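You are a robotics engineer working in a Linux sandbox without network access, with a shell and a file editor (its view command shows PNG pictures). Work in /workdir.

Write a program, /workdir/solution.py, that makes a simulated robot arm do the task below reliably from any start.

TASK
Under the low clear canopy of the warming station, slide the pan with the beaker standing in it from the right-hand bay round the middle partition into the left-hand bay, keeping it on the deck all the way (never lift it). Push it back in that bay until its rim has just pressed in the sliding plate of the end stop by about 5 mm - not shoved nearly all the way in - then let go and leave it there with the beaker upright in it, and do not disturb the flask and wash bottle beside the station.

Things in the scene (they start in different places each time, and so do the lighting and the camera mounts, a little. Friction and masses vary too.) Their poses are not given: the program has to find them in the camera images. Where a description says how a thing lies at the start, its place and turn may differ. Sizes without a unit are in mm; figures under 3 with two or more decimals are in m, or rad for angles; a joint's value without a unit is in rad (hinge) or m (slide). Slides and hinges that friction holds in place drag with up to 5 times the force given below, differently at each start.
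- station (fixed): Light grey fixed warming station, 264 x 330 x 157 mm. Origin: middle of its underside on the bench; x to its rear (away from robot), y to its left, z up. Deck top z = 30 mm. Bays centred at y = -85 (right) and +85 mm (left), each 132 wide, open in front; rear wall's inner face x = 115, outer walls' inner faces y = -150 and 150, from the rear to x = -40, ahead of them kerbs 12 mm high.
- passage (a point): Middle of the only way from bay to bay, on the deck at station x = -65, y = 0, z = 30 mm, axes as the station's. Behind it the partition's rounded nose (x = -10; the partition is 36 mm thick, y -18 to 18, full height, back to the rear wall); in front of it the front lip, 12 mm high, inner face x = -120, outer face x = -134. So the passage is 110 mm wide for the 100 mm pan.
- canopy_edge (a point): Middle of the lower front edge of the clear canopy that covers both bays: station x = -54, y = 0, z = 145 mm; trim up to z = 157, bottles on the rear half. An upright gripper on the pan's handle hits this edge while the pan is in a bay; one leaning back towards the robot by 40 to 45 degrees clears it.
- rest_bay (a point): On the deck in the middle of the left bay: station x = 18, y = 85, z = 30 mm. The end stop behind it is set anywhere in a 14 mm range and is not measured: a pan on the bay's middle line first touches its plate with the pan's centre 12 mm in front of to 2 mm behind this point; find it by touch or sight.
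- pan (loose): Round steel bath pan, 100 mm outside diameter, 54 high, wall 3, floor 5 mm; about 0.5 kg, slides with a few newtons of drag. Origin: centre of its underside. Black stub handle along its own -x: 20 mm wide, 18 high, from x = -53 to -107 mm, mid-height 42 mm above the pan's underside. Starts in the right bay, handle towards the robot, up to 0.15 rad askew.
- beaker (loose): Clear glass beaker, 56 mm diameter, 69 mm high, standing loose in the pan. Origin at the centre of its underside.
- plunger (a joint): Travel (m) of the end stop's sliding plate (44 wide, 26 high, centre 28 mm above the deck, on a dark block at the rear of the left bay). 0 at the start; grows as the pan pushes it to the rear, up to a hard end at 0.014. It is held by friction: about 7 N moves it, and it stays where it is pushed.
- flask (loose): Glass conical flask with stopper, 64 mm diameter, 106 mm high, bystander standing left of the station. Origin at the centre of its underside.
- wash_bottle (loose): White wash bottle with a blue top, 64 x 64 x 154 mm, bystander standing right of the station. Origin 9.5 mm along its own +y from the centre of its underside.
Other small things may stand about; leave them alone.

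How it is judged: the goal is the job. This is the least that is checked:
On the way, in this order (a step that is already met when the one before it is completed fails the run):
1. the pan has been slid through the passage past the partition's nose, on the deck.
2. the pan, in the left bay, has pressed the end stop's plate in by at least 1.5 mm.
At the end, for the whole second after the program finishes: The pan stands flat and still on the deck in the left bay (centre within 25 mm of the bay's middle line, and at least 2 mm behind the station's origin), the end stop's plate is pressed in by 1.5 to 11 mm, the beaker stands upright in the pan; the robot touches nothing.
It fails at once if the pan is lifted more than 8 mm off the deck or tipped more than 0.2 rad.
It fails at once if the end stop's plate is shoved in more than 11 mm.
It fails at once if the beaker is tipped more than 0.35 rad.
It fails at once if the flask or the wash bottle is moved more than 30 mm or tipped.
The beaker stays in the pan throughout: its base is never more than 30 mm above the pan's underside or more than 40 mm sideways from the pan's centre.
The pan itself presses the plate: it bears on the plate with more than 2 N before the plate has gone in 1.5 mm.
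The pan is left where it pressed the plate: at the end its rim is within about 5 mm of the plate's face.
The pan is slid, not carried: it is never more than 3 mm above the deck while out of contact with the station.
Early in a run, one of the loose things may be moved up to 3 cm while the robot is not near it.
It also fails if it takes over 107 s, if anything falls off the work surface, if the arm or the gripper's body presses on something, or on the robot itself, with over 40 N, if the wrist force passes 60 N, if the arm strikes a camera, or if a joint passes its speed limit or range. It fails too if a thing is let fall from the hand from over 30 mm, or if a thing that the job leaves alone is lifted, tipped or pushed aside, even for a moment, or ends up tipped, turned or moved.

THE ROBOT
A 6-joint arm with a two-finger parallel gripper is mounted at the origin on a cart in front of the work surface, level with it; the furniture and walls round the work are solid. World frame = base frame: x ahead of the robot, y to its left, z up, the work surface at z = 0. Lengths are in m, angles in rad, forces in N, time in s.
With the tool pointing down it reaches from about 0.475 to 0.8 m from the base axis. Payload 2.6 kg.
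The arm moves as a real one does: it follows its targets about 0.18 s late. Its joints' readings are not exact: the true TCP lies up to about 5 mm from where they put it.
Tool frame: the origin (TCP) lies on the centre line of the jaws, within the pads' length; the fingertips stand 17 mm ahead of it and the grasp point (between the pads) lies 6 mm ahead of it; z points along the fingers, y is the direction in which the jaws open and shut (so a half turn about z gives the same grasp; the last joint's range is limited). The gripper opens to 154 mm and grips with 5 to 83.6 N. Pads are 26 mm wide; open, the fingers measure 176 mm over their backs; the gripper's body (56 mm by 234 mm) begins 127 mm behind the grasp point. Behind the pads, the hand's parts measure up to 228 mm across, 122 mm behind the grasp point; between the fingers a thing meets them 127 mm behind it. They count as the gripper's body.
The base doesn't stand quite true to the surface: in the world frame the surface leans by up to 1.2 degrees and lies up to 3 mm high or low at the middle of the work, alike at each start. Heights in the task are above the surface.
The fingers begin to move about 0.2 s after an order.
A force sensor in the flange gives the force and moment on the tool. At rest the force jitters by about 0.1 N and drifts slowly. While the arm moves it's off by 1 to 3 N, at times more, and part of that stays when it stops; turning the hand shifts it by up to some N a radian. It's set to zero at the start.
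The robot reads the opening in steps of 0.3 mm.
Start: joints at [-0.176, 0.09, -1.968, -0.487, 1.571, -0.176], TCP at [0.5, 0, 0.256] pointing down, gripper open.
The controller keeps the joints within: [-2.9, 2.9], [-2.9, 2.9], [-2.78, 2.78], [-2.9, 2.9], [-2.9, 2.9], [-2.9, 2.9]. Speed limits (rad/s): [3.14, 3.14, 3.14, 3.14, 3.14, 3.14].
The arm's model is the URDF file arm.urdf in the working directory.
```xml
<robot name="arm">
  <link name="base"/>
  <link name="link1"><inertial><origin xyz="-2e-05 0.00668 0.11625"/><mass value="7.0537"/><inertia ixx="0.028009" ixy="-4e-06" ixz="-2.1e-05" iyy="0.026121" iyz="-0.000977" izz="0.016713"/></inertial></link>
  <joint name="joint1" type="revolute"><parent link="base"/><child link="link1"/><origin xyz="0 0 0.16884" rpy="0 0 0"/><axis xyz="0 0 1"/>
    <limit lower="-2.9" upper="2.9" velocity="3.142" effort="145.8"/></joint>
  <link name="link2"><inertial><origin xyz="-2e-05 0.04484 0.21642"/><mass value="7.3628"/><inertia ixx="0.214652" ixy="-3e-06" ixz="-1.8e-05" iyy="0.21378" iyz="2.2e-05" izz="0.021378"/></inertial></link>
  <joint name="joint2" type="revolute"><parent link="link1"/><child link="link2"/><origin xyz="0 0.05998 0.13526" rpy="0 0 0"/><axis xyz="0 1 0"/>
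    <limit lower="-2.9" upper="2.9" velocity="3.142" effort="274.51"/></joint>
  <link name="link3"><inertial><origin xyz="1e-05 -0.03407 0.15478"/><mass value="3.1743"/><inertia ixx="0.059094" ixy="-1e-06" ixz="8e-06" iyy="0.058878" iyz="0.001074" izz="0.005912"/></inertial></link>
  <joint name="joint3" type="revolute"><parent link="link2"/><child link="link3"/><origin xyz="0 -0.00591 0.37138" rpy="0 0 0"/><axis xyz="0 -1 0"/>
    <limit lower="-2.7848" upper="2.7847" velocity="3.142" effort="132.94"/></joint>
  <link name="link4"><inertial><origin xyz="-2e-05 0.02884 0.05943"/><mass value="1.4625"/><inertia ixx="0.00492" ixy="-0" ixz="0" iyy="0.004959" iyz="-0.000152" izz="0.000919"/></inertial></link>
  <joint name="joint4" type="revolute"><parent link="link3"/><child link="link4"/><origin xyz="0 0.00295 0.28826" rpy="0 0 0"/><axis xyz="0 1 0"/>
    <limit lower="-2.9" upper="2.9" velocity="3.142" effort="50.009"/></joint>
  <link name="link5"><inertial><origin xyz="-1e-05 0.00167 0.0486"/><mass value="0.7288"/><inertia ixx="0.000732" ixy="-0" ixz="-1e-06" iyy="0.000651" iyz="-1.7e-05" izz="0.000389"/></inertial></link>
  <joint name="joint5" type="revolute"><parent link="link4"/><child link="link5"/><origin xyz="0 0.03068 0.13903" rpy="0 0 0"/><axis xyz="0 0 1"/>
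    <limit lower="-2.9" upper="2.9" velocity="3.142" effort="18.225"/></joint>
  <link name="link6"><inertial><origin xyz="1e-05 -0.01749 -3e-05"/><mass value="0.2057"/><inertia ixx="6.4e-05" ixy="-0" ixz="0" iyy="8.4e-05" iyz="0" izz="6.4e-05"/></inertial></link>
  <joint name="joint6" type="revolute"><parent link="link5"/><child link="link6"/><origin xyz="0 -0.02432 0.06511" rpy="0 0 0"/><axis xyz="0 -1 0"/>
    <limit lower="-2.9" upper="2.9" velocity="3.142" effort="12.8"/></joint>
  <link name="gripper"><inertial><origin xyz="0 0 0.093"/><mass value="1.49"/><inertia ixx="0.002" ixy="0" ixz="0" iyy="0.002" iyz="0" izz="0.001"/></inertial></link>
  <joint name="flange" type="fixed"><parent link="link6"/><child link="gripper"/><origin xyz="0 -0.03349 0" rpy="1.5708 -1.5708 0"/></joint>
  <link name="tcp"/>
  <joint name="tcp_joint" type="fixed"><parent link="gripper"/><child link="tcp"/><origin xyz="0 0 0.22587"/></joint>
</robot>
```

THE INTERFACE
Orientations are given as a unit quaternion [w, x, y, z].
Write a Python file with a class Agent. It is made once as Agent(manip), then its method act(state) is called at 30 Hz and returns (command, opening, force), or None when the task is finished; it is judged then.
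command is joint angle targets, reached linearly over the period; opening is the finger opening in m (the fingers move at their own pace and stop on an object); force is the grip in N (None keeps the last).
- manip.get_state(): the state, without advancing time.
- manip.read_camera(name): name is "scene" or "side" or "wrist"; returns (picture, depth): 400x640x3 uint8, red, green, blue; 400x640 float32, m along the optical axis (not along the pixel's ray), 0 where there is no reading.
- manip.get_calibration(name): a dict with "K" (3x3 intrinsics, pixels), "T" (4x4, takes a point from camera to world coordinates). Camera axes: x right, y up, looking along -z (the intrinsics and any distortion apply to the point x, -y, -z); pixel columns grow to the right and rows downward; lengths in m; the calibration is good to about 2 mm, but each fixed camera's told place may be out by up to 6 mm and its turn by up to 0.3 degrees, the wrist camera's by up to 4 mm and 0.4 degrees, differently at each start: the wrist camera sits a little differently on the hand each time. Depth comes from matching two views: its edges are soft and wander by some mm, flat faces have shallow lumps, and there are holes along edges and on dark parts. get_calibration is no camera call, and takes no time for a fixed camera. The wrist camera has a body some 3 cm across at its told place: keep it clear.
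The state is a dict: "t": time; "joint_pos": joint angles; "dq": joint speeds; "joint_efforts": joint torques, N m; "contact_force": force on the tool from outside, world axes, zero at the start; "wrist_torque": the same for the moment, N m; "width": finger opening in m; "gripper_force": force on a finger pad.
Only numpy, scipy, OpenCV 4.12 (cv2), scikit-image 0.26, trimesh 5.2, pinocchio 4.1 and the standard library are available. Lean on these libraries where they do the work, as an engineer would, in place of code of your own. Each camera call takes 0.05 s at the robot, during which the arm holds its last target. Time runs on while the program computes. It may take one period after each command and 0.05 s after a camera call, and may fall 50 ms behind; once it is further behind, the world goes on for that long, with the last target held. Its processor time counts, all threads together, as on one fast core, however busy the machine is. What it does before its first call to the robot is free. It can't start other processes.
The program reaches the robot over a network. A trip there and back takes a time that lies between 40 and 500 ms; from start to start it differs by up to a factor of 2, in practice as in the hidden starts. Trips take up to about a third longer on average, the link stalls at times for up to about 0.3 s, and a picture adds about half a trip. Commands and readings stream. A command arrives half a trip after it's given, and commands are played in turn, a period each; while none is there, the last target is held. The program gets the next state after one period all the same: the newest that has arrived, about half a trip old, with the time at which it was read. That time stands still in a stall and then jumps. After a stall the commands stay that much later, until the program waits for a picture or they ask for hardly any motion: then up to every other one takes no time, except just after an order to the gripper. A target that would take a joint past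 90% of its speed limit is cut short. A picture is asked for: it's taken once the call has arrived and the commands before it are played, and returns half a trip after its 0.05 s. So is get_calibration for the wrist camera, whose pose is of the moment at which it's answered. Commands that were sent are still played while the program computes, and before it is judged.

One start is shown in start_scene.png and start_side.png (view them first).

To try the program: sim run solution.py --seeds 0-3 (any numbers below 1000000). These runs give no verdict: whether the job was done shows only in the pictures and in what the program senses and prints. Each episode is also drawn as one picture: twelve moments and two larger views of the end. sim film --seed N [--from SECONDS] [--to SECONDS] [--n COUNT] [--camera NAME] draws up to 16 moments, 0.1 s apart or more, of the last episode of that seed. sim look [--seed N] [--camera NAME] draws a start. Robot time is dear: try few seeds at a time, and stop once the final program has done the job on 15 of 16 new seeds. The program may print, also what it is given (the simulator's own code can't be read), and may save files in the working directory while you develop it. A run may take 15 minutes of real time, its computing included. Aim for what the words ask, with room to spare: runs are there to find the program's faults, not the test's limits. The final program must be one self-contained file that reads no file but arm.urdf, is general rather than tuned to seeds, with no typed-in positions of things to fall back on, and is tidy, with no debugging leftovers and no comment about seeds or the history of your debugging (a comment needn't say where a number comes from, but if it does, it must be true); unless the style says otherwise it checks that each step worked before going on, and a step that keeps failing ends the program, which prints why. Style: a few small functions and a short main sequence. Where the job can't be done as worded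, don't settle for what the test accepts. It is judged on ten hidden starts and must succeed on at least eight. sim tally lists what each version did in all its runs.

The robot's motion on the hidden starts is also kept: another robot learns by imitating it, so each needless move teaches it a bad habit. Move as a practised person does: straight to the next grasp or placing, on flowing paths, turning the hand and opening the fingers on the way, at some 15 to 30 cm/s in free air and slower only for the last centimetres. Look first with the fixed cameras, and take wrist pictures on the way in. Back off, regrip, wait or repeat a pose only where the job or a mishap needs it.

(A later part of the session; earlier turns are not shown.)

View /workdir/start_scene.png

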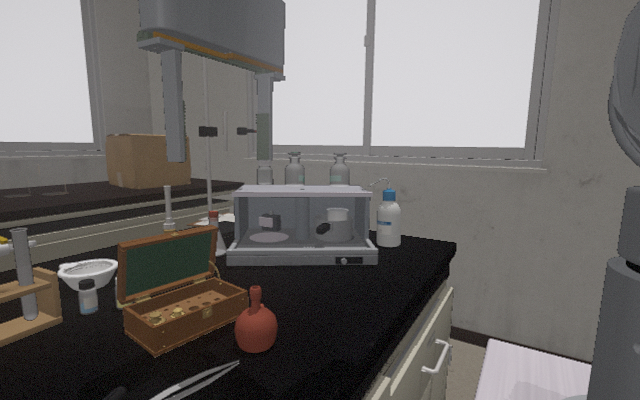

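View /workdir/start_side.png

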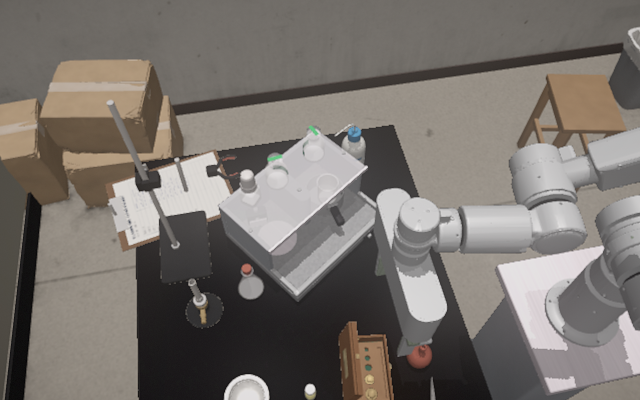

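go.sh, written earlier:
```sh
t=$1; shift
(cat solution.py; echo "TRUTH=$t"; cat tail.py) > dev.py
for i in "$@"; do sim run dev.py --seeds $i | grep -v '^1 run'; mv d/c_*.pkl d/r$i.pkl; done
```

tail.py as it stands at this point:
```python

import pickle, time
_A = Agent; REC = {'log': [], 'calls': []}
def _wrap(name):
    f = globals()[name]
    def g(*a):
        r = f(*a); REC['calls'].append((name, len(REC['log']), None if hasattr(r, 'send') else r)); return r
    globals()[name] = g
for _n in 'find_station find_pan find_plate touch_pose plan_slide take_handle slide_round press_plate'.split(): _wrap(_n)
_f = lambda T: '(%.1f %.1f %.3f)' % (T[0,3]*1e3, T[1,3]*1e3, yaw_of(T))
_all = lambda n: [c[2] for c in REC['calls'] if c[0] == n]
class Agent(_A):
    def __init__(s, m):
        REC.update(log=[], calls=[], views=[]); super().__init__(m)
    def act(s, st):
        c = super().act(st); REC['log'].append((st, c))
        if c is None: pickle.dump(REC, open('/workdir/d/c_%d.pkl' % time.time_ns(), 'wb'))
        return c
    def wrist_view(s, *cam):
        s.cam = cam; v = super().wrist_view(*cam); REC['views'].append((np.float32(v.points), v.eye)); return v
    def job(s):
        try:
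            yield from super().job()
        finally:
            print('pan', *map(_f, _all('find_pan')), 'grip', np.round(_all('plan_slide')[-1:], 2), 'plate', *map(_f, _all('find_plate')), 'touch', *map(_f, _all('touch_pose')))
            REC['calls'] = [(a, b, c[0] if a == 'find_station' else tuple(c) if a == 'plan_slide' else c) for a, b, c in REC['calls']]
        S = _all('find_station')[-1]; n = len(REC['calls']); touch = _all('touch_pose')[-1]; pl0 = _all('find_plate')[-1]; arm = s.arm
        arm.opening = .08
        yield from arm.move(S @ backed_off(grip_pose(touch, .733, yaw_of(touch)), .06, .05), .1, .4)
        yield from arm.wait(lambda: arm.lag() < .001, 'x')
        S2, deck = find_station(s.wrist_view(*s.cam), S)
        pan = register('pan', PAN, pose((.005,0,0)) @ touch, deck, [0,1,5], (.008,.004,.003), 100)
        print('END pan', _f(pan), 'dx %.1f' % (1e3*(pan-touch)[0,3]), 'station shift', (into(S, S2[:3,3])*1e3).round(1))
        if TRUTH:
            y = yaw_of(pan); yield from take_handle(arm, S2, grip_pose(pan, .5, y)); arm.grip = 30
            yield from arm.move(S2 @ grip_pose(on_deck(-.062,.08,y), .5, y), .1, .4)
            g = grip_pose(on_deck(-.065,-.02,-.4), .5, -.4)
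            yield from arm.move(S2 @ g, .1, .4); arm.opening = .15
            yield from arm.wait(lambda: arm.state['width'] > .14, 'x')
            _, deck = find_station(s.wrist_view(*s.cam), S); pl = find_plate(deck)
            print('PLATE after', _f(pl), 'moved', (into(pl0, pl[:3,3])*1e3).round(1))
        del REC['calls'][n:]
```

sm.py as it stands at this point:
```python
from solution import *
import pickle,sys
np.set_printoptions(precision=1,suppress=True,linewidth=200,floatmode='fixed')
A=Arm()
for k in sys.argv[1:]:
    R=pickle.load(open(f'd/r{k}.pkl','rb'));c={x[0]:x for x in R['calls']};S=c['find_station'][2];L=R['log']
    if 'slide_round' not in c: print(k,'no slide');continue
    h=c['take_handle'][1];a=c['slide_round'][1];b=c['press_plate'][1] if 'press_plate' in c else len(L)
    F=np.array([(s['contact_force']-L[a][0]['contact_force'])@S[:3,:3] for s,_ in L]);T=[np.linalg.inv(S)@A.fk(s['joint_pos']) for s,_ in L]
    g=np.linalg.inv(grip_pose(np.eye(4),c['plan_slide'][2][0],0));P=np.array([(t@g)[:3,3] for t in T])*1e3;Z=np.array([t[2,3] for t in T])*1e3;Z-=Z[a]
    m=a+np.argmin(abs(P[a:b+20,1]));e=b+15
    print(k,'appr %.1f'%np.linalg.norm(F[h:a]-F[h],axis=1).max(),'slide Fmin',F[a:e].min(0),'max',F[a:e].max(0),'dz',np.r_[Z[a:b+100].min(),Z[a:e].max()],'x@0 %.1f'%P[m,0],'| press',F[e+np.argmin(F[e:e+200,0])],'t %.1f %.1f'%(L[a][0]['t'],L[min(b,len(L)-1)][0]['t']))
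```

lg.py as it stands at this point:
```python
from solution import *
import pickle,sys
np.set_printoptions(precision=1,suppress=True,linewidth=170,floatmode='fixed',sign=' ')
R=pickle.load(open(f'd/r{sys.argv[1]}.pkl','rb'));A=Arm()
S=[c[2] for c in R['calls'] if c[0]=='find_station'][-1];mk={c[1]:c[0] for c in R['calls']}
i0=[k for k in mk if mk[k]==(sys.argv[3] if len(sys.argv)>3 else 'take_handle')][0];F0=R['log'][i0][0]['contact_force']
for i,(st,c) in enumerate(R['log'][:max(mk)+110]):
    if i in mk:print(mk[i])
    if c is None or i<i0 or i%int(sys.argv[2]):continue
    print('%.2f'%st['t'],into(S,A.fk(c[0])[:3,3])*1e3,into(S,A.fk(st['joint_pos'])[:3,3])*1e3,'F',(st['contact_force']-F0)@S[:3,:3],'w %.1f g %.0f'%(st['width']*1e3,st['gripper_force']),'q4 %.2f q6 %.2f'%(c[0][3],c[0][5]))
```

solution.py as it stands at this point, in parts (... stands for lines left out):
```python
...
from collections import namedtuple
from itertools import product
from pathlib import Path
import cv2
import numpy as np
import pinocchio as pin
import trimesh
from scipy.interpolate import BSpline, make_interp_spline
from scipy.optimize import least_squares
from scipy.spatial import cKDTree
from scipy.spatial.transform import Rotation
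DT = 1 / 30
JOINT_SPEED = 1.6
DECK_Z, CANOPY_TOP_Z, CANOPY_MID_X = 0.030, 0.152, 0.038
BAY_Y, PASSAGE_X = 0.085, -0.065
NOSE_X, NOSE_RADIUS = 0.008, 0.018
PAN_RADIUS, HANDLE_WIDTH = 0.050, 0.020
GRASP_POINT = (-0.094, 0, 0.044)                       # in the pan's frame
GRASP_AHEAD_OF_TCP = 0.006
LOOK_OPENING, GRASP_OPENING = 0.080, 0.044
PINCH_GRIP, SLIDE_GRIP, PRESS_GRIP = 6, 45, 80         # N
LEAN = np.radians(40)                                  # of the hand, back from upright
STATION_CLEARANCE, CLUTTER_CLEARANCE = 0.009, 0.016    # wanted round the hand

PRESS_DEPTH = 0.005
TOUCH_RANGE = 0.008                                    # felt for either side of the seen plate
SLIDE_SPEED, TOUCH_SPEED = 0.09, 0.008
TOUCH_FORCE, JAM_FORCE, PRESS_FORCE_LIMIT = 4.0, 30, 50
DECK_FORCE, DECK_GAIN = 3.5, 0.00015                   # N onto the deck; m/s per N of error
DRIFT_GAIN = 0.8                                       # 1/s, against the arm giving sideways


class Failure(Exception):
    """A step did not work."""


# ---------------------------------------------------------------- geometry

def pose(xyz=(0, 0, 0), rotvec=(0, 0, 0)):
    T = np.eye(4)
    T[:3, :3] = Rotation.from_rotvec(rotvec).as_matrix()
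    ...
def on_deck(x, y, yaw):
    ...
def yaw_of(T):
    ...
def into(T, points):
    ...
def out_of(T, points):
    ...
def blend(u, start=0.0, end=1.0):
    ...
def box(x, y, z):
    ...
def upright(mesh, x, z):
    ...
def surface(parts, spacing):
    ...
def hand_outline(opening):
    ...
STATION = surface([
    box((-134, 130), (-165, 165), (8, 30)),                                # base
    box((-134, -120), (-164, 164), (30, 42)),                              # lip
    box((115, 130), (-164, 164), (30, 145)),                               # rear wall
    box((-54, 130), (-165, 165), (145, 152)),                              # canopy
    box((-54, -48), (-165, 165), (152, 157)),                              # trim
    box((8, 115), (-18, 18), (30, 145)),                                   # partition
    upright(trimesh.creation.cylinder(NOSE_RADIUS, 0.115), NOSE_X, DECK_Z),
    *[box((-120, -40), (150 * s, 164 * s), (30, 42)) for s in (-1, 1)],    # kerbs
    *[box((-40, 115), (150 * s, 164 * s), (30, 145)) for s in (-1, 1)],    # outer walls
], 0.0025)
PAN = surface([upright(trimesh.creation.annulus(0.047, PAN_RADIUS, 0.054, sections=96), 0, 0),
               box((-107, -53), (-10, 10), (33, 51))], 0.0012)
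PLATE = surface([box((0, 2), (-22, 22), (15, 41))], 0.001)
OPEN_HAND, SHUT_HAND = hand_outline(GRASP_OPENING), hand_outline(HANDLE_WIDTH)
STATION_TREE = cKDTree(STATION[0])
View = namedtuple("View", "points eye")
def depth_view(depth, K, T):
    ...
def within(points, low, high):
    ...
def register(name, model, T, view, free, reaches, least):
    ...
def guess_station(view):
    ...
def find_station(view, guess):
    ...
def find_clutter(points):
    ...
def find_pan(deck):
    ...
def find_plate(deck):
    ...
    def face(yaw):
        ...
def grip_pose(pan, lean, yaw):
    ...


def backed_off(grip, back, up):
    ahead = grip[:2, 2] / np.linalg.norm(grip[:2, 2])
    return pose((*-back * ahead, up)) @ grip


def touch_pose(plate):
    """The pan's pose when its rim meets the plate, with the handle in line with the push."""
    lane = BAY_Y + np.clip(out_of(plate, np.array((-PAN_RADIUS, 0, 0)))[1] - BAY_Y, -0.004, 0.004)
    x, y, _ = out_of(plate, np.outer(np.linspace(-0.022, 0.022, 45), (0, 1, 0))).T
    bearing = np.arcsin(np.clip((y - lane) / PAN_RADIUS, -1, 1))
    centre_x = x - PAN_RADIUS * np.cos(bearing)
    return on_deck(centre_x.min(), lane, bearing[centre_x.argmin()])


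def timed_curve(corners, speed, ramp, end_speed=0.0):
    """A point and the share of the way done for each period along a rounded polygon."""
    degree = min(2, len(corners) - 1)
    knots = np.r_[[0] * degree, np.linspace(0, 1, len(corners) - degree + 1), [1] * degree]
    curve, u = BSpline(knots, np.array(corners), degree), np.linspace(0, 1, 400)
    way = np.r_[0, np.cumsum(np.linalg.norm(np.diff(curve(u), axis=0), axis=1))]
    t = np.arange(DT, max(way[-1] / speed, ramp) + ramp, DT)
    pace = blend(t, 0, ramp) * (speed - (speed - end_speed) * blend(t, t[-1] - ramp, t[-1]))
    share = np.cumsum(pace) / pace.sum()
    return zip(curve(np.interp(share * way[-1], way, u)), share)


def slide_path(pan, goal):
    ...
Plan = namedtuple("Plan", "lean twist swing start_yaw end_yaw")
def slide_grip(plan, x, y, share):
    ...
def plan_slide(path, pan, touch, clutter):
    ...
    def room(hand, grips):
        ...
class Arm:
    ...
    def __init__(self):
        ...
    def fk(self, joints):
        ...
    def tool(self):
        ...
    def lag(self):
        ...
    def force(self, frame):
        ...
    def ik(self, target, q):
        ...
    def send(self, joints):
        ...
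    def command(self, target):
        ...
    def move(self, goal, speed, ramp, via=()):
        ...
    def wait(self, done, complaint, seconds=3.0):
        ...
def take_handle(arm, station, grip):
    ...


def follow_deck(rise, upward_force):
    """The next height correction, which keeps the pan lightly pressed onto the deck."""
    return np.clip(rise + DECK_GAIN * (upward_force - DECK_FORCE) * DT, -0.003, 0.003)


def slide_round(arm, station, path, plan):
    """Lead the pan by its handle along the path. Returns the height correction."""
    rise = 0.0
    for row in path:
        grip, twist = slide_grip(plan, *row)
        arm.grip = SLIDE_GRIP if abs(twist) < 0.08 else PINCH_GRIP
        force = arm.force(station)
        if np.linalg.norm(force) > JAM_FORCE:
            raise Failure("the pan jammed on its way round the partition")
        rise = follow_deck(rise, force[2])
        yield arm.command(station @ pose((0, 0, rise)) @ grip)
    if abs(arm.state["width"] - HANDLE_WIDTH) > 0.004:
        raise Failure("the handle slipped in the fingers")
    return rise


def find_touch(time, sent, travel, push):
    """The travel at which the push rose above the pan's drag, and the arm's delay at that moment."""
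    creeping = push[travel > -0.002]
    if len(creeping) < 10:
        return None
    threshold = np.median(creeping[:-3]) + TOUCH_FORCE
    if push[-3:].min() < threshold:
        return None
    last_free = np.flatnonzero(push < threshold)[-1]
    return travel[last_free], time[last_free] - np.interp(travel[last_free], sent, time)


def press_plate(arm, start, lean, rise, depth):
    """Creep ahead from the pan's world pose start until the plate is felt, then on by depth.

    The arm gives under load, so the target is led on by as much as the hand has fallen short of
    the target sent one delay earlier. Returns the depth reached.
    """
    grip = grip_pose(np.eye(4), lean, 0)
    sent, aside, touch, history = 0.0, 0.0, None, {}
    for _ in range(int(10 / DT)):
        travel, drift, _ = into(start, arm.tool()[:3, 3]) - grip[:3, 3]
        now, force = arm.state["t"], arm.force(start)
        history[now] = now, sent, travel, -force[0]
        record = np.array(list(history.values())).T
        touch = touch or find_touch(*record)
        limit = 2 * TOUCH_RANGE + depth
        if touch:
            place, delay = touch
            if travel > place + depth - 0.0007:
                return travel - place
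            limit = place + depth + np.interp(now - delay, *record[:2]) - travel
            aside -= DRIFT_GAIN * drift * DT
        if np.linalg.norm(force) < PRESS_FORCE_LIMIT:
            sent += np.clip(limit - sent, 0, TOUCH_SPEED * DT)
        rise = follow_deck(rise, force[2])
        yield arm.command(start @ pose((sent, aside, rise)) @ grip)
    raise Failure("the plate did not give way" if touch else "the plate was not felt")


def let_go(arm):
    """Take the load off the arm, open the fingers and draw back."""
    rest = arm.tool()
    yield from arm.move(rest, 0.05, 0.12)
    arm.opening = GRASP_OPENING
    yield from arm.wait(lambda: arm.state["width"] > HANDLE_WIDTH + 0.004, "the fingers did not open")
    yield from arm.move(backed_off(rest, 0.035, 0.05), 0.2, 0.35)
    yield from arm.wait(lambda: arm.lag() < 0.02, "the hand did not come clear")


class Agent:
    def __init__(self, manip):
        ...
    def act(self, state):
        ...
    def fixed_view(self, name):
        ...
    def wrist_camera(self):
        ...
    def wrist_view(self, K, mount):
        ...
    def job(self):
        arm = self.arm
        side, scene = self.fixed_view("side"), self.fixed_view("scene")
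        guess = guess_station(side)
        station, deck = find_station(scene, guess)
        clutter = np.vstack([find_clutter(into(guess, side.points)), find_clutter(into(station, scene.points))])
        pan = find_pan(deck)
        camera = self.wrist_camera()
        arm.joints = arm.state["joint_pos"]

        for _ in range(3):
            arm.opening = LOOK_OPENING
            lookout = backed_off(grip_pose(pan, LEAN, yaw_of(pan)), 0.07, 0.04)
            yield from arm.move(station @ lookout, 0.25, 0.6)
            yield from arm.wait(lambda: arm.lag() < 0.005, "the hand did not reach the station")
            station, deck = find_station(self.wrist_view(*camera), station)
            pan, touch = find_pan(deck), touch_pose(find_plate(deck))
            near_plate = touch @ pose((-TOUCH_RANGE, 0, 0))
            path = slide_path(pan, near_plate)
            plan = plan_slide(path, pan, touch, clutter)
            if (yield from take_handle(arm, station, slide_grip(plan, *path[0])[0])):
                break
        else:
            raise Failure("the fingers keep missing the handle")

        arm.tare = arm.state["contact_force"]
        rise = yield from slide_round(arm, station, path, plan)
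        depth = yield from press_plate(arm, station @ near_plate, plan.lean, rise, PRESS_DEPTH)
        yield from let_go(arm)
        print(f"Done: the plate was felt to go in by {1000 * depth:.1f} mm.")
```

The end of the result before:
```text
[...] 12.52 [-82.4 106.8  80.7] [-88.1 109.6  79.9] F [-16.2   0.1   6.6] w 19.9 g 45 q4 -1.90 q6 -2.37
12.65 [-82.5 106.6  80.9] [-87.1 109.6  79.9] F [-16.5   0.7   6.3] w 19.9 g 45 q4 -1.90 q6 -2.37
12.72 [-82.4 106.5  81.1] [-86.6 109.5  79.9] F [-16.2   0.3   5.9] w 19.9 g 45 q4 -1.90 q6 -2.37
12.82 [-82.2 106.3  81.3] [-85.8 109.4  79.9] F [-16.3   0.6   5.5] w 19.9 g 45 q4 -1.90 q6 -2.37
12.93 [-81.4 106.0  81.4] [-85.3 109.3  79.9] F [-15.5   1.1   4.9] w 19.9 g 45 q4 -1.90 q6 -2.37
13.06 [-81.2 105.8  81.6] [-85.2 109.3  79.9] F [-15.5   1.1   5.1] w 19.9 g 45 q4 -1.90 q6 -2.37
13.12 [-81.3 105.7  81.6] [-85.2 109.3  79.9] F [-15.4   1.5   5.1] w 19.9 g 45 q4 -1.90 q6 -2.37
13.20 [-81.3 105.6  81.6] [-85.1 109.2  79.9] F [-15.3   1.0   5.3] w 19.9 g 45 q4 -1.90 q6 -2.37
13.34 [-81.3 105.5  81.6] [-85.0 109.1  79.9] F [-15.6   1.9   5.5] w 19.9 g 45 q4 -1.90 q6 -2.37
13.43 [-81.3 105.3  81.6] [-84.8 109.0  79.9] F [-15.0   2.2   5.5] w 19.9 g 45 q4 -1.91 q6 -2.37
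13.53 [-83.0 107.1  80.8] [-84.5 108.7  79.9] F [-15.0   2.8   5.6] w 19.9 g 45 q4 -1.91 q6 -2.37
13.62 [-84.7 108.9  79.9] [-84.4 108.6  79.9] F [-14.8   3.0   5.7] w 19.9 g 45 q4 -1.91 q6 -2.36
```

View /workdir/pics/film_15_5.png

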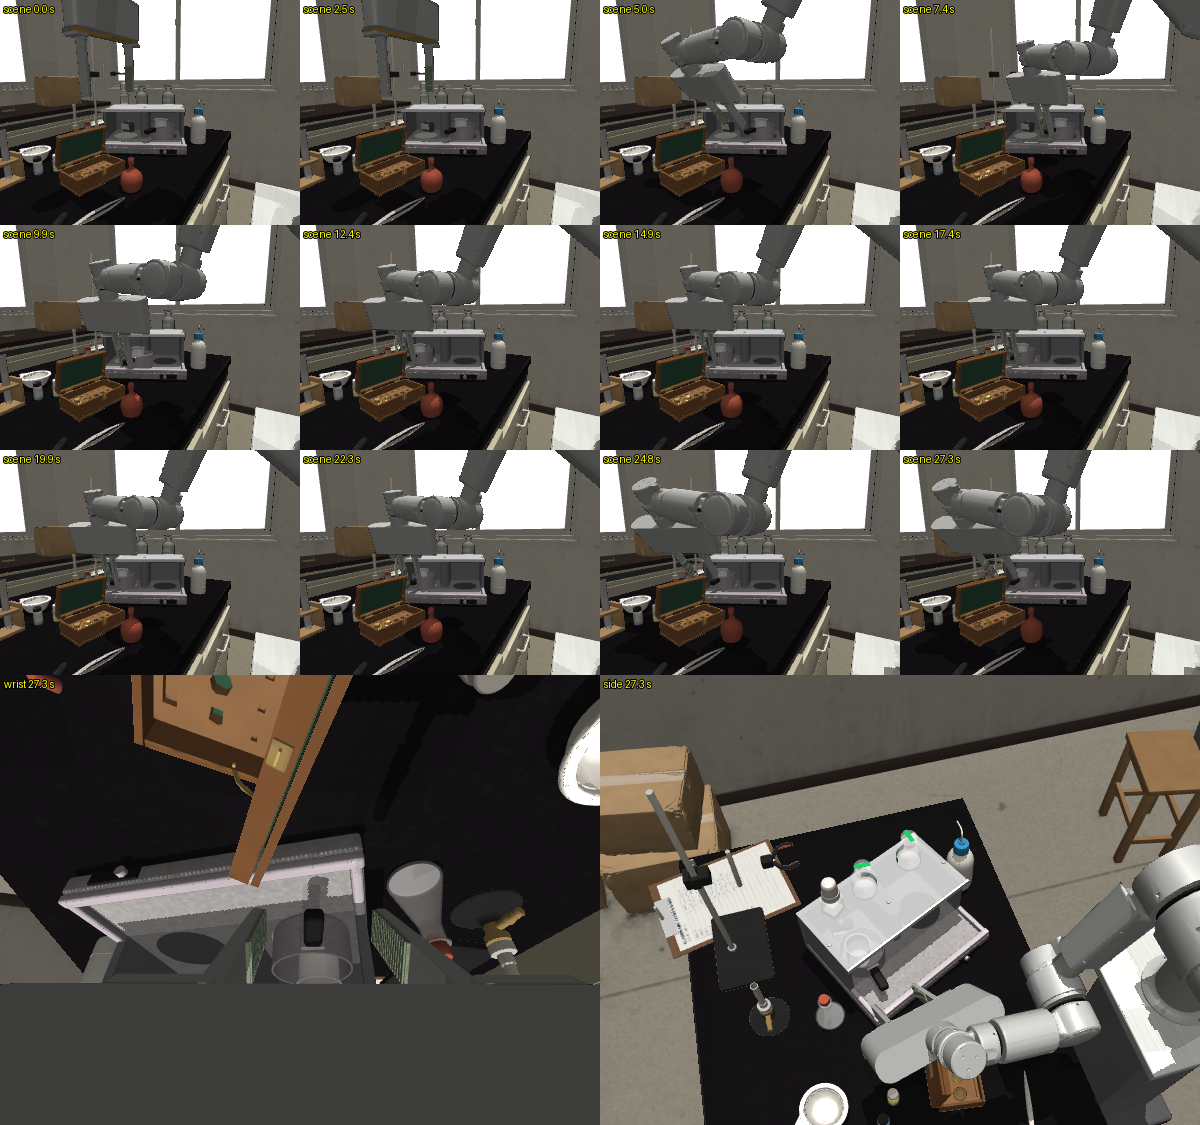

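```bash
cd /workdir; cat > j.py <<'E'
import pickle,sys,numpy as np
np.set_printoptions(precision=1,suppress=True,linewidth=200,floatmode='fixed',sign=' ')
for k in sys.argv[1:]:
    R=pickle.load(open(f'd/r{k}.pkl','rb'));c={x[0]:x for x in R['calls']};L=R['log'][:-1];a=c['slide_round'][1]
    t=np.array([s['t'] for s,_ in L]);q=np.array([s['joint_pos'] for s,_ in L]);u=np.array([x[0] for _,x in L])
    I=np.arange(a,a+200);tc=np.median(t[I]-I/30)+np.arange(len(L))/30
    U=lambda D:np.array([np.interp(t[I]-D,tc,u[:,j]) for j in range(6)]).T
    D=min(np.arange(.3,1.3,.01),key=lambda D:((U(D)-q[I])[:,2]**2).sum());print(k,D)
    for i in range(0,200,7):print('%.2f'%t[a+i],(U(D)[i]-u[a])*1e3,'err',(q[a+i]-U(D)[i])*1e3,'tau1 %.1f'%L[a+i][0]['joint_efforts'][0])
E
python3 j.py 5 1
```

```text
5 0.8500000000000005
7.12 [-0.0 -0.1  0.0  0.1  0.0 -0.0] err [ 2.9 -0.3 -2.2  0.2 -2.1  1.2] tau1 -11.3
7.40 [-0.0 -0.1  0.0  0.1  0.0 -0.0] err [ 0.9 -0.4 -2.0 -0.1  0.2 -0.0] tau1 -12.2
7.53 [-0.0 -0.1  0.0  0.1  0.0 -0.0] err [ 0.4 -0.4 -2.0 -0.1  0.4 -0.2] tau1 -12.3
7.84 [-0.0 -0.1  0.0  0.1  0.0 -0.0] err [-0.1 -0.1 -1.1  0.2  0.4 -0.2] tau1 -11.9
7.99 [ 0.0  0.0  0.0  0.0  0.0  0.0] err [-0.2  0.4 -1.2 -1.1  0.2 -0.1] tau1 -7.5
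8.35 [  9.9 -13.5 -38.3 -21.5  -1.0  10.4] err [ -0.2  -5.3 -22.1 -15.7   0.1   5.6] tau1 12.1
8.59 [  30.3  -39.3 -112.1  -62.7   -2.9   31.4] err [ 3.5 -2.7 -8.1 -3.9  2.2  3.3] tau1 11.9
8.78 [  55.3  -54.1 -151.4  -81.3   -4.2   49.8] err [-1.4  1.3  3.1  2.1  0.8 -0.9] tau1 13.4
8.99 [  89.6  -61.9 -166.2  -82.7   -5.3   67.4] err [-3.4  1.5  2.9  0.6  0.7 -2.2] tau1 12.3
9.28 [ 131.1  -53.6 -133.4  -57.0   -4.9   71.7] err [-2.6 -6.1 -7.3 -3.3  2.2 -0.2] tau1 10.6
9.48 [ 151.5  -41.4 -100.4  -40.3   -3.4   59.8] err [-2.2 -4.1 -5.3 -2.6 -0.1  2.7] tau1 11.3
9.73 [174.1 -24.4 -59.3 -23.5  -0.8  38.1] err [-2.2 -2.1 -3.8 -2.3 -3.6  2.6] tau1 11.5
9.97 [193.8  -7.6 -20.4  -8.8   2.0  15.4] err [-2.1 -1.9 -3.4 -2.3 -2.7  2.7] tau1 11.7
10.15 [208.5   6.2  11.8   3.9   4.3  -1.8] err [-2.0 -1.9 -3.3 -2.3 -2.4  2.5] tau1 11.7
10.46 [227.4  33.2  76.8  32.8   8.0 -29.8] err [-1.5 -2.2 -3.8 -3.0 -2.1  2.0] tau1 10.9
10.57 [229.7  44.5 104.4  45.4   9.4 -40.9] err [-1.1 -2.5 -4.4 -3.6 -1.6  1.8] tau1 10.1
10.92 [208.8  82.9 190.0  77.3  15.8 -90.5] err [13.0 -3.2 -4.4 -4.3  0.6  3.2] tau1 -13.8
11.12 [ 190.6   99.2  225.8   90.2   18.6 -112.2] err [14.7 -2.7 -3.2 -4.6  1.5  2.4] tau1 -12.9
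11.29 [ 181.1  106.6  242.1   96.1   19.9 -122.2] err [14.1 -1.7 -1.1 -4.0  1.8  1.2] tau1 -12.7
11.48 [ 177.5  109.0  247.6   98.1   20.4 -125.8] err [12.9 -0.7  1.2 -3.2  2.2 -0.4] tau1 -13.2
11.81 [ 173.7  110.5  251.0   98.8   21.0 -129.8] err [12.9 -0.2  2.2 -2.7  3.0 -1.0] tau1 -13.6
12.01 [ 171.4  111.3  253.1   99.4   21.3 -132.2] err [12.9 -0.1  2.2 -2.7  3.3 -1.1] tau1 -13.6
12.28 [ 168.2  112.5  256.0  100.1   21.7 -135.5] err [12.9 -0.1  2.2 -2.6  3.5 -1.1] tau1 -13.6
12.55 [ 165.0  113.7  258.9  100.9   22.2 -138.8] err [12.9  0.1  2.0 -2.4  3.7 -1.1] tau1 -13.6
12.77 [ 162.5  114.6  261.3  101.5   22.6 -141.4] err [12.9  0.1  2.0 -2.3  3.8 -1.1] tau1 -13.5
12.95 [ 160.3  115.5  263.3  102.0   22.9 -143.6] err [12.9  0.2  1.9 -2.3  3.8 -1.1] tau1 -13.5
13.22 [ 157.2  116.7  266.2  102.7   23.3 -146.9] err [12.8  0.2  1.9 -2.1  3.9 -1.1] tau1 -13.5
13.47 [ 154.2  118.0  269.1  103.4   23.8 -150.0] err [13.1  0.1  1.6 -1.9  4.5 -0.7] tau1 -14.0
13.72 [ 151.4  119.2  271.8  104.0   24.2 -152.9] err [14.9 -0.7  0.7 -1.4  6.6  1.2] tau1 -16.3
1 0.5900000000000003
6.42 [ 0.0 -0.1 -0.0  0.0 -0.0  0.0] err [ 0.7 -0.6 -0.5  0.0  0.3 -0.4] tau1 -11.8
6.66 [ 0.0 -0.1 -0.0  0.0 -0.0  0.0] err [ 0.9 -0.3 -0.2 -0.3  0.3 -0.2] tau1 -13.4
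6.89 [ 0.0 -0.1 -0.0  0.0 -0.0  0.0] err [ 0.9 -0.1  0.1 -0.4  0.2 -0.1] tau1 -14.6
7.12 [ 1.7 -0.5 -3.3 -1.8 -0.7  1.9] err [-1.2  0.6  2.3 -0.8  1.6 -1.2] tau1 2.0
7.33 [ 13.0  -4.5 -24.6 -12.1  -4.9  14.6] err [-4.1  3.5 -3.5 -7.3 -5.1  4.7] tau1 13.9
7.57 [ 41.5 -14.2 -72.7 -32.5 -15.1  46.5] err [ 2.4  0.6 -6.6 -6.1 -2.7  4.2] tau1 12.4
7.83 [  76.1  -20.3 -129.7  -67.1  -23.4   75.1] err [ 4.9  0.5 -7.3 -7.7 -1.0  1.4] tau1 12.6
8.03 [ 106.1  -20.3 -172.4 -102.2  -26.8   88.4] err [ 5.0 -0.5 -0.8  0.7 -2.0  1.8] tau1 13.4
8.28 [ 146.4  -23.4 -183.4 -104.6  -28.8   98.1] err [ 0.3  0.2  0.8 -0.2 -0.9 -0.9] tau1 13.4
8.49 [ 173.1  -23.6 -168.9  -93.9  -26.1   91.3] err [-1.2  0.2 -5.9 -4.7 -3.0  2.3] tau1 12.9
8.74 [ 199.1  -19.8 -145.0  -85.2  -19.4   71.6] err [-0.5 -3.1 -2.9  0.5  2.1  0.9] tau1 11.9
8.98 [ 222.4  -14.2 -120.9  -79.8  -11.4   48.7] err [-0.5 -2.8 -1.6  1.1  1.4  1.0] tau1 12.0
9.22 [244.6  -8.8 -94.3 -71.2  -3.4  26.5] err [-0.8 -1.0 -0.6 -0.2 -0.9  1.1] tau1 11.9
9.45 [263.3  -4.2 -63.0 -54.8   3.5   8.1] err [-1.0 -0.6  0.1 -0.6 -1.7  0.6] tau1 11.4
9.68 [274.0   1.9 -15.4 -25.0  11.5 -13.2] err [-1.2 -0.4 -0.1 -2.0 -1.6 -0.4] tau1 10.0
9.86 [268.5  10.1  29.4  -1.5  20.4 -37.2] err [ 4.1 -0.4 -1.2 -2.9 -2.3  0.2] tau1 -13.9
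10.13 [243.8  25.6  98.2  30.6  35.8 -77.4] err [11.6 -1.2 -2.1 -3.2 -0.9  1.7] tau1 -12.7
10.36 [227.7  33.3 135.9  51.4  42.7 -94.9] err [11.9 -1.0 -2.2 -4.1 -0.2  0.9] tau1 -12.1
10.59 [ 221.9   35.7  148.0   58.0   45.2 -101.0] err [11.2 -0.5 -0.2 -2.8  0.4 -0.2] tau1 -12.5
10.86 [ 218.7   36.4  152.4   60.0   46.5 -104.4] err [11.4 -0.2  0.6 -2.1  1.1 -0.6] tau1 -12.9
11.07 [ 216.1   37.0  155.8   61.4   47.7 -107.2] err [11.5 -0.2  0.6 -1.9  1.6 -0.6] tau1 -13.0
11.29 [ 213.5   37.6  159.3   62.8   48.8 -109.9] err [11.5 -0.1  0.5 -1.8  1.9 -0.6] tau1 -13.0
11.52 [ 210.8   38.3  163.0   64.3   49.9 -112.8] err [11.5 -0.0  0.5 -1.6  2.1 -0.6] tau1 -13.0
11.79 [ 207.5   39.2  167.4   66.1   51.4 -116.2] err [11.0 -0.0  0.4 -1.4  2.6 -0.6] tau1 -14.7
12.02 [ 204.8   40.0  171.1   67.6   52.5 -119.0] err [ 3.9 -0.1 -0.1 -0.7  1.6  0.2] tau1 -13.1
12.15 [ 203.2   40.5  173.3   68.5   53.2 -120.7] err [ 1.6 -0.1 -0.5 -0.6  1.2  0.4] tau1 -13.1
12.45 [ 199.6   41.6  178.3   70.5   54.8 -124.4] err [ 4.6 -0.9 -3.5 -1.5  0.9  2.9] tau1 -18.5
12.69 [ 196.8   42.5  182.4   72.1   56.0 -127.4] err [ 5.0 -0.9 -3.6 -1.5  1.3  3.0] tau1 -18.6
12.93 [ 194.4   43.1  185.6   73.5   57.0 -129.8] err [ 5.0 -0.8 -3.5 -1.3  1.9  2.8] tau1 -18.5
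```

```bash
cd /workdir; python3 - <<'E'
s=open('solution.py').read()
def rep(a,b,new):
    global s
    i=s.index(a);j=s.index(b,i);s=s[:i]+new+s[j:]
rep('PRESS_DEPTH = ','\n\nclass Failure','''SLIDE_SPEED, TOUCH_SPEED, PRESS_SPEED = 0.09, 0.008, 0.005
PRESS_DEPTH, PRESS_TOLERANCE = 0.005, 0.0005
TOUCH_RANGE = 0.006                                    # felt for either side of the seen plate
DELAY = 0.75                                           # s, from a command to its reading
TOUCH_FORCE, JAM_FORCE, PRESS_FORCE_LIMIT = 4, 30, 48  # N
DECK_FORCE, DECK_GAIN = 3.5, 0.00015                   # N onto the deck; m/s per N of error
DECK_PRELOAD = 0.0008
DRIFT_GAIN = 0.6                                       # 1/s, against the arm giving sideways
''')
rep('def touch_pose','def timed_curve','''def touch_pose(plate):
    """Where a pan on the bay's middle line meets the plate, its handle in line with the push."""
    x, y, _ = out_of(plate, np.outer(np.linspace(-0.022, 0.022, 45), (0, 1, 0))).T
    bearing = np.arcsin(np.clip((y - BAY_Y) / PAN_RADIUS, -1, 1))
    centre_x = x - PAN_RADIUS * np.cos(bearing)
    return on_deck(centre_x.min(), BAY_Y, bearing[centre_x.argmin()])


''')
rep('def slide_round','def let_go','''def slide_round(arm, station, path, plan):
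    """Lead the pan by its handle along the path. Returns the height correction."""
    rise = 0.0
    for x, y, share in path:
        grip, twist = slide_grip(plan, x, y, share)
        arm.grip = SLIDE_GRIP if abs(twist) < 0.08 else PINCH_GRIP
        force = arm.force(station)
        if np.linalg.norm(force) > JAM_FORCE:
            raise Failure("the pan jammed on its way round the partition")
        rise = follow_deck(rise, force[2])
        preload = DECK_PRELOAD * blend(share, 0.12, 0.3)
        yield arm.command(station @ pose((0, 0, rise - preload)) @ grip)
    if abs(arm.state["width"] - HANDLE_WIDTH) > 0.004:
        raise Failure("the handle slipped in the fingers")
    return rise - DECK_PRELOAD


def find_touch(travel, push):
    """The travel at which the push rose above the pan's drag, or None if it has not."""
    creeping = push[travel > -0.006]
    if len(creeping) < 10:
        return None
    threshold = np.median(creeping[:-3]) + TOUCH_FORCE
    return travel[push < threshold][-1] if push[-3:].min() > threshold else None


def press_plate(arm, start, lean, rise):
    """Creep ahead from the pan's world pose start until the plate is felt, then press it in.

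    The arm gives under load, so the target is led on by as much as the hand has fallen short of
    the target sent one delay earlier. Returns the depth reached.
    """
    grip = grip_pose(np.eye(4), lean, 0)
    arm.grip = PRESS_GRIP
    sent, aside, touch, history = 0.0, 0.0, None, {}
    for _ in range(int(15 / DT)):
        travel, drift, _ = into(start, arm.tool()[:3, 3]) - grip[:3, 3]
        now, force = arm.state["t"], arm.force(start)
        history[now] = now, sent, travel, -force[0]
        times, targets, travels, pushes = np.array(list(history.values())).T
        if touch is None:
            touch, goal = find_touch(travels, pushes), 2 * TOUCH_RANGE + PRESS_DEPTH / 2
        elif travel < touch + PRESS_DEPTH - PRESS_TOLERANCE:
            goal = touch + PRESS_DEPTH + PRESS_TOLERANCE
            aside -= DRIFT_GAIN * drift * DT
        else:
            return travel - touch
        if np.linalg.norm(force) < PRESS_FORCE_LIMIT:
            shortfall = np.interp(now - DELAY, times, targets) - travel
            speed = TOUCH_SPEED if sent < TOUCH_RANGE else PRESS_SPEED
            sent += np.clip(goal + shortfall - sent, 0, speed * DT)
        rise = follow_deck(rise, force[2])
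        yield arm.command(start @ pose((sent, aside, rise)) @ grip)
    raise Failure("the plate was not felt" if touch is None else "the plate did not give way")


''')
s=s.replace('plan.lean, rise, PRESS_DEPTH)','plan.lean, rise)').replace('-0.003, 0.003)','-0.002, 0.004)').replace('arm.lag() < 0.02,','arm.lag() < 0.01,')
s=s[:s.index('        print(f"Done')]+'''
        deck = find_station(self.wrist_view(*camera), station)[1]
        pan = register("pan", PAN, touch @ pose((depth, 0, 0)), deck, [0, 1, 5], (0.008, 0.004), 100)
        seen = into(touch, pan[:3, 3])[0]
        if abs(seen - depth) > 0.004:
            raise Failure(f"the pan stands {1000 * (seen - depth):+.0f} mm from where it was felt to be")
        print(f"Done: plate pressed in by {1000 * depth:.1f} mm by touch and {1000 * seen:.1f} mm by sight; "
              f"pan at x = {1000 * pan[0, 3]:.0f}, y = {1000 * pan[1, 3]:.0f} mm in the station.")
'''
open('solution.py','w').write(s)
t=open('tail.py').read()
t=t.replace("        S = _all('find_station')[-1];","        if not TRUTH: return\n        S = _all('find_station')[-1];")
open('tail.py','w').write(t)
E
sed -i "s/S=c\['find_station'\]\[2\]/S=[x[2] for x in R['calls'] if x[0]=='find_station'][1]/" sm.py; sed -i "s/=='find_station'\]\[-1\]/=='find_station'][1]/" lg.py
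bash go.sh 0 5 6 7 8 9; python3 sm.py 5 6 7 8 9
```

```text
seed 5: ran (21.22 s, 0.51 s of it while the program computed)
  peaks (forces smoothed over 0.04 s; joint_speed as a share of its limit): {'wrist_N': 26.17, 'joint_speed': 0.5}
  printed:
    Done: plate pressed in by 4.7 mm by touch and 7.6 mm by sight; pan at x = 9, y = 95 mm in the station.
    pan (7.4 -75.3 -0.611) (7.8 -76.8 -0.604) grip [[ 0.35 -0.1   0.   -0.6  -0.12]] plate (60.7 97.7 -0.542) touch (-0.3 85.0 -0.124)
seed 5 drawn, picture: /workdir/pics/film_19_5.png
seed 6: ran (18.24 s, 0.42 s of it while the program computed)
  peaks (forces smoothed over 0.04 s; joint_speed as a share of its limit): {'wrist_N': 22.23, 'joint_speed': 0.48}
  printed:
    Done: plate pressed in by 4.6 mm by touch and 6.2 mm by sight; pan at x = 20, y = 89 mm in the station.
    pan (19.0 -93.2 -0.439) (19.1 -92.4 -0.425) grip [[ 0.7   0.    0.   -0.43 -0.13]] plate (73.6 97.6 -0.537) touch (12.8 85.0 -0.126)
seed 6 drawn, picture: /workdir/pics/film_20_6.png
seed 7: ran (19.42 s, 0.34 s of it while the program computed)
  peaks (forces smoothed over 0.04 s; joint_speed as a share of its limit): {'wrist_N': 20.45, 'joint_speed': 0.47}
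  printed:
    Done: plate pressed in by 4.6 mm by touch and 7.9 mm by sight; pan at x = 11, y = 87 mm in the station.
    pan (20.9 -83.7 -0.604) (21.4 -86.6 -0.577) grip [[ 0.56  0.    0.   -0.58 -0.12]] plate (64.0 97.7 -0.538) touch (3.1 85.0 -0.123)
seed 7 drawn, picture: /workdir/pics/film_21_7.png
seed 8: ran (17.91 s, 0.34 s of it while the program computed)
  peaks (forces smoothed over 0.04 s; joint_speed as a share of its limit): {'wrist_N': 21.1, 'joint_speed': 0.5}
  printed:
    Done: plate pressed in by 4.5 mm by touch and 6.5 mm by sight; pan at x = 18, y = 87 mm in the station.
    pan (8.4 -85.2 -0.616) (8.9 -86.3 -0.596) grip [[ 0.7   0.   -0.25 -0.6  -0.12]] plate (72.1 97.9 -0.542) touch (11.2 85.0 -0.119)
seed 8 drawn, picture: /workdir/pics/film_22_8.png
seed 9: ran (17.59 s, 0.3 s of it while the program computed)
  peaks (forces smoothed over 0.04 s; joint_speed as a share of its limit): {'wrist_N': 23.36, 'joint_speed': 0.48}
  printed:
    Done: plate pressed in by 4.6 mm by touch and 6.9 mm by sight; pan at x = 16, y = 88 mm in the station.
    pan (7.3 -86.4 -0.675) (7.2 -86.8 -0.656) grip [[ 0.7   0.    0.   -0.66 -0.11]] plate (69.9 98.3 -0.549) touch (8.8 85.0 -0.110)
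seed 9 drawn, picture: /workdir/pics/film_23_9.png
5 appr 4.4 slide Fmin [-2.0 -3.2 -4.9] max [ 3.7  2.4 10.0] dz [-0.9  0.4] x@0 -63.8 | press [-18.2  -0.8  17.0] t 7.2 10.6
6 appr 2.5 slide Fmin [-2.0 -3.8 -0.5] max [ 4.8  2.0 11.8] dz [-0.5  1.1] x@0 -65.3 | press [-15.9   0.3  12.0] t 6.5 10.2
7 appr 2.8 slide Fmin [-3.1 -5.7  0.0] max [ 3.9  2.3 11.7] dz [-0.9  0.9] x@0 -60.8 | press [-17.7  -3.7  11.5] t 6.8 10.5
8 appr 3.0 slide Fmin [-4.9 -4.6  0.0] max [ 3.7  1.7 10.8] dz [-0.6  0.4] x@0 -64.7 | press [-20.1   1.9  12.0] t 6.4 10.1
9 appr 2.3 slide Fmin [-4.5 -4.8 -1.9] max [5.3 2.0 9.0] dz [-0.7  0.1] x@0 -65.1 | press [-20.4  -2.5  13.8] t 6.3 9.9
```

```bash
cd /workdir; python3 lg.py 7 4 slide_round | cut -c1-110
```

```text
find_pan
take_handle
slide_round
6.90 [-60.3 -33.6  79.1] [-60.4 -32.9  79.5] F [-0.8  0.2  1.2] w 20.1 g 6 q4 -1.28 q6 -1.75
7.01 [-63.1 -33.5  79.0] [-60.2 -33.1  79.4] F [-0.6  0.2  1.5] w 20.1 g 6 q4 -1.28 q6 -1.75
7.14 [-69.5 -33.1  79.0] [-60.0 -33.1  79.5] F [-0.8  0.0  2.1] w 20.1 g 6 q4 -1.28 q6 -1.74
7.30 [-79.5 -32.4  79.0] [-59.9 -33.2  79.4] F [-1.1  0.3  2.4] w 20.1 g 6 q4 -1.28 q6 -1.72
7.39 [-91.3 -31.2  78.9] [-59.8 -33.3  79.5] F [-0.7  0.4  2.1] w 19.9 g 45 q4 -1.27 q6 -1.70
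7.46 [-103.4  -29.8   78.8] [-59.7 -33.3  79.5] F [-0.9  0.4  2.2] w 19.9 g 45 q4 -1.28 q6 -1.69
7.59 [-115.6  -28.1   78.6] [-59.9 -33.8  79.4] F [ 0.4  1.0  4.0] w 19.9 g 45 q4 -1.28 q6 -1.68
7.77 [-127.8  -25.7   78.4] [-61.2 -36.2  78.9] F [ 2.3  1.6  9.7] w 19.9 g 45 q4 -1.29 q6 -1.67
7.97 [-138.5  -20.6   78.3] [-70.7 -36.9  78.7] F [ 3.4 -1.7 10.7] w 19.9 g 45 q4 -1.30 q6 -1.67
8.03 [-146.1  -12.7   78.4] [-74.7 -36.2  78.7] F [ 2.9 -1.4 10.4] w 19.9 g 45 q4 -1.31 q6 -1.68
8.16 [-150.6   -3.6   78.6] [-80.6 -35.6  78.8] F [ 3.9 -1.7  7.7] w 19.9 g 45 q4 -1.31 q6 -1.69
8.31 [-152.9    5.6   78.7] [-92.0 -34.0  78.8] F [ 3.5 -1.8  9.5] w 19.9 g 45 q4 -1.32 q6 -1.71
8.49 [-154.2   14.7   78.8] [-108.1  -32.3   78.6] F [ 3.4 -1.8 10.1] w 19.9 g 45 q4 -1.34 q6 -1.74
8.62 [-155.5   23.6   78.9] [-119.9  -29.7   78.6] F [ 2.7 -2.5 11.1] w 19.9 g 45 q4 -1.35 q6 -1.77
8.75 [-156.6   32.5   79.1] [-129.8  -25.3   78.5] F [ 2.8 -3.7 11.2] w 19.9 g 45 q4 -1.37 q6 -1.80
8.87 [-157.7   41.3   79.2] [-137.0  -19.3   78.6] F [ 2.4 -3.0 10.2] w 19.9 g 45 q4 -1.38 q6 -1.83
8.99 [-158.6   50.2   79.3] [-143.6  -12.6   79.0] F [ 0.8 -2.8  8.0] w 19.9 g 45 q4 -1.40 q6 -1.86
9.17 [-159.3   59.2   79.4] [-148.4   -2.3   79.2] F [ 1.1 -2.8  6.1] w 19.9 g 45 q4 -1.41 q6 -1.89
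9.29 [-159.2   68.3   79.4] [-149.9    6.3   79.2] F [ 0.7 -4.0  6.9] w 19.9 g 45 q4 -1.42 q6 -1.91
9.40 [-157.3   77.5   79.5] [-150.8   13.6   79.3] F [-0.0 -3.9  7.2] w 19.9 g 45 q4 -1.42 q6 -1.94
9.53 [-152.6   86.1   79.6] [-151.9   21.9   79.4] F [ 0.5 -5.0  7.4] w 19.9 g 45 q4 -1.42 q6 -1.97
9.66 [-143.8   91.9   79.7] [-152.9   30.8   79.5] F [ 0.3 -4.2  7.6] w 19.9 g 45 q4 -1.43 q6 -2.00
9.80 [-132.8   94.9   79.7] [-153.7   40.2   79.6] F [ 0.4 -4.5  7.1] w 19.9 g 45 q4 -1.44 q6 -2.03
9.93 [-121.3   96.5   79.8] [-154.4   48.6   79.7] F [ 1.2 -4.2  7.2] w 19.9 g 45 q4 -1.44 q6 -2.06
10.05 [-111.2   97.3   79.9] [-154.4   57.2   79.7] F [ 0.0 -4.4  7.4] w 19.9 g 45 q4 -1.44 q6 -2.07
10.23 [-104.2   97.6   79.9] [-152.2   70.0   79.9] F [-1.5 -3.9  7.3] w 19.9 g 45 q4 -1.44 q6 -2.08
10.35 [-100.7   97.7   80.0] [-148.8   77.9   80.0] F [-0.7 -5.0  6.8] w 19.9 g 45 q4 -1.44 q6 -2.09
10.47 [-99.3  97.7  80.1] [-145.6   86.0   80.0] F [-1.8 -4.2  8.3] w 19.9 g 45 q4 -1.44 q6 -2.09
press_plate
10.63 [-98.2  97.5  80.2] [-134.9   92.5   80.2] F [-2.6 -4.0 10.1] w 19.9 g 45 q4 -1.44 q6 -2.09
10.78 [-97.2  97.4  80.4] [-123.4   94.8   80.3] F [-2.1 -3.0  9.7] w 19.9 g 45 q4 -1.44 q6 -2.10
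10.91 [-96.1  97.3  80.5] [-113.8   95.8   80.3] F [-2.5 -2.3  8.5] w 19.9 g 45 q4 -1.44 q6 -2.10
11.03 [-95.1  97.2  80.6] [-107.7   96.2   80.4] F [-2.5 -1.3  7.5] w 19.9 g 45 q4 -1.44 q6 -2.10
11.16 [-94.0  97.0  80.6] [-103.6   96.4   80.5] F [-1.8 -2.5  7.8] w 19.6 g 80 q4 -1.44 q6 -2.10
11.28 [-93.0  96.9  80.7] [-101.9   96.5   80.5] F [-1.7 -2.4  7.1] w 19.6 g 80 q4 -1.44 q6 -2.10
11.37 [-92.4  96.8  80.8] [-101.0   96.6   80.5] F [-1.4 -2.9  6.2] w 19.6 g 80 q4 -1.44 q6 -2.10
11.37 [-91.7  96.7  80.8] [-101.0   96.6   80.5] F [-1.4 -2.9  6.2] w 19.6 g 80 q4 -1.44 q6 -2.10
11.69 [-91.1  96.7  80.9] [-96.6  97.3  80.6] F [-1.2 -2.4  5.0] w 19.6 g 80 q4 -1.44 q6 -2.11
11.82 [-90.4  96.6  80.9] [-95.4  97.2  80.6] F [-1.2 -2.2  4.1] w 19.6 g 80 q4 -1.44 q6 -2.11
11.90 [-89.7  96.5  80.9] [-94.8  97.1  80.6] F [-2.0 -2.2  4.2] w 19.6 g 80 q4 -1.44 q6 -2.11
12.03 [-89.1  96.4  80.9] [-94.1  97.0  80.6] F [-1.3 -2.2  3.7] w 19.6 g 80 q4 -1.44 q6 -2.11
12.22 [-88.4  96.3  80.9] [-93.0  96.8  80.6] F [-0.5 -1.6  3.8] w 19.6 g 80 q4 -1.44 q6 -2.11
12.30 [-87.7  96.2  80.9] [-92.6  96.8  80.6] F [-0.7 -1.7  3.7] w 19.6 g 80 q4 -1.44 q6 -2.11
12.43 [-87.1  96.2  80.9] [-92.0  96.7  80.6] F [-1.2 -2.6  3.4] w 19.6 g 80 q4 -1.44 q6 -2.11
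12.63 [-86.4  96.1  80.9] [-91.1  96.6  80.6] F [-3.1 -2.6  3.9] w 19.6 g 80 q4 -1.44 q6 -2.11
12.77 [-85.8  96.0  81.0] [-91.0  96.8  80.6] F [-6.8 -3.3  5.8] w 19.6 g 80 q4 -1.44 q6 -2.11
12.89 [-85.1  95.9  81.0] [-90.9  97.0  80.5] F [-8.8 -4.0  7.8] w 19.6 g 80 q4 -1.44 q6 -2.12
13.03 [-84.4  95.8  81.1] [-90.8  97.2  80.5] F [-11.7  -5.1   9.4] w 19.6 g 80 q4 -1.44 q6 -2.12
13.14 [-83.8  95.6  81.3] [-90.7  97.5  80.5] F [-13.3  -5.6  10.5] w 19.6 g 80 q4 -1.44 q6 -2.12
13.28 [-83.1  95.5  81.4] [-90.6  97.8  80.5] F [-15.1  -6.0  11.9] w 19.6 g 80 q4 -1.44 q6 -2.12
13.41 [-82.5  95.3  81.6] [-90.4  98.2  80.5] F [-15.8  -5.6  12.4] w 19.6 g 80 q4 -1.44 q6 -2.12
13.54 [-81.8  95.0  81.8] [-90.1  98.5  80.6] F [-16.3  -5.3  12.5] w 19.6 g 80 q4 -1.44 q6 -2.12
13.68 [-81.2  94.8  82.0] [-89.7  98.7  80.6] F [-16.6  -4.9  12.7] w 19.6 g 80 q4 -1.44 q6 -2.12
13.75 [-80.6  94.5  82.1] [-89.5  98.8  80.5] F [-17.2  -4.8  12.3] w 19.6 g 80 q4 -1.44 q6 -2.12
13.88 [-80.3  94.3  82.3] [-89.1  98.9  80.6] F [-17.3  -4.3  12.3] w 19.6 g 80 q4 -1.44 q6 -2.12
13.94 [-80.2  94.1  82.5] [-88.9  98.9  80.6] F [-17.3  -4.3  11.7] w 19.6 g 80 q4 -1.44 q6 -2.12
14.07 [-80.0  93.9  82.6] [-88.5  98.9  80.6] F [-17.3  -3.6  11.2] w 19.6 g 80 q4 -1.44 q6 -2.12
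14.32 [-79.7  93.6  82.8] [-87.7  98.8  80.6] F [-17.0  -3.8  10.7] w 19.6 g 80 q4 -1.44 q6 -2.13
14.41 [-79.6  93.4  82.9] [-87.3  98.7  80.6] F [-16.7  -3.2  10.1] w 19.6 g 80 q4 -1.44 q6 -2.13
14.54 [-79.2  93.2  83.0] [-86.8  98.4  80.6] F [-16.8  -3.0   9.5] w 19.6 g 80 q4 -1.44 q6 -2.13
14.77 [-83.6  96.2  81.5] [-85.9  97.9  80.6] F [-16.2  -2.4   8.7] w 19.6 g 80 q4 -1.44 q6 -2.12
14.87 [-86.3  98.2  80.6] [-85.6  97.7  80.6] F [-15.8  -2.6   9.1] w 19.6 g 80 q4 -1.44 q6 -2.12
14.99 [-86.3  98.2  80.6] [-85.3  97.5  80.6] F [-15.8  -2.6   8.7] w 19.6 g 80 q4 -1.44 q6 -2.12
15.09 [-86.3  98.2  80.6] [-85.0  97.3  80.6] F [-15.7  -2.0   9.2] w 19.6 g 80 q4 -1.44 q6 -2.12
15.28 [-86.3  98.2  80.6] [-84.7  97.1  80.6] F [-15.3  -2.4   8.5] w 19.6 g 80 q4 -1.44 q6 -2.12
15.41 [-86.3  98.2  80.6] [-84.7  97.1  80.6] F [-15.0  -4.0   9.8] w 19.6 g 80 q4 -1.44 q6 -2.12
15.57 [-86.3  98.2  80.6] [-84.7  97.2  80.6] F [-14.5  -4.9  10.8] w 19.6 g 80 q4 -1.44 q6 -2.12
15.67 [-86.4  98.2  80.7] [-83.6  95.9  79.6] F [ 0.6 -1.6  1.4] w 25.0 g 0 q4 -1.43 q6 -2.12
15.80 [-90.4  98.6  86.4] [-84.5  96.6  79.8] F [-2.3 -0.7  1.4] w 42.3 g 0 q4 -1.42 q6 -2.11
15.93 [-102.2  100.0  102.8] [-83.0  94.9  79.3] F [ 0.6 -3.2  0.3] w 43.9 g 0 q4 -1.38 q6 -2.10
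16.05 [-115.4  101.5  121.2] [-84.8  96.0  78.8] F [ 1.2 -3.4 -0.1] w 44.1 g 0 q4 -1.33 q6 -2.07
16.18 [-121.3  102.2  129.5] [-85.9  97.1  79.2] F [-0.5 -2.4  0.5] w 44.1 g 0 q4 -1.30 q6 -2.06
16.32 [-121.8  102.3  130.1] [-86.4  97.7  79.4] F [ 0.4 -2.3  0.2] w 44.1 g 0 q4 -1.30 q6 -2.06
16.45 [-121.8  102.3  130.1] [-87.2  98.3  79.4] F [ 1.4 -2.3  0.6] w 44.1 g 0 q4 -1.30 q6 -2.06
16.59 [-121.8  102.3  130.1] [-91.7 100.1  88.3] F [ 2.0 -2.8  0.1] w 44.1 g 0 q4 -1.30 q6 -2.06
16.77 [-121.8  102.3  130.1] [-105.2  103.5  109.9] F [ 1.0 -1.4  0.9] w 44.1 g 0 q4 -1.30 q6 -2.06
16.89 [-121.8  102.3  130.1] [-114.0  102.5  119.5] F [ 0.5 -2.8  0.2] w 44.1 g 0 q4 -1.30 q6 -2.06
find_station
```

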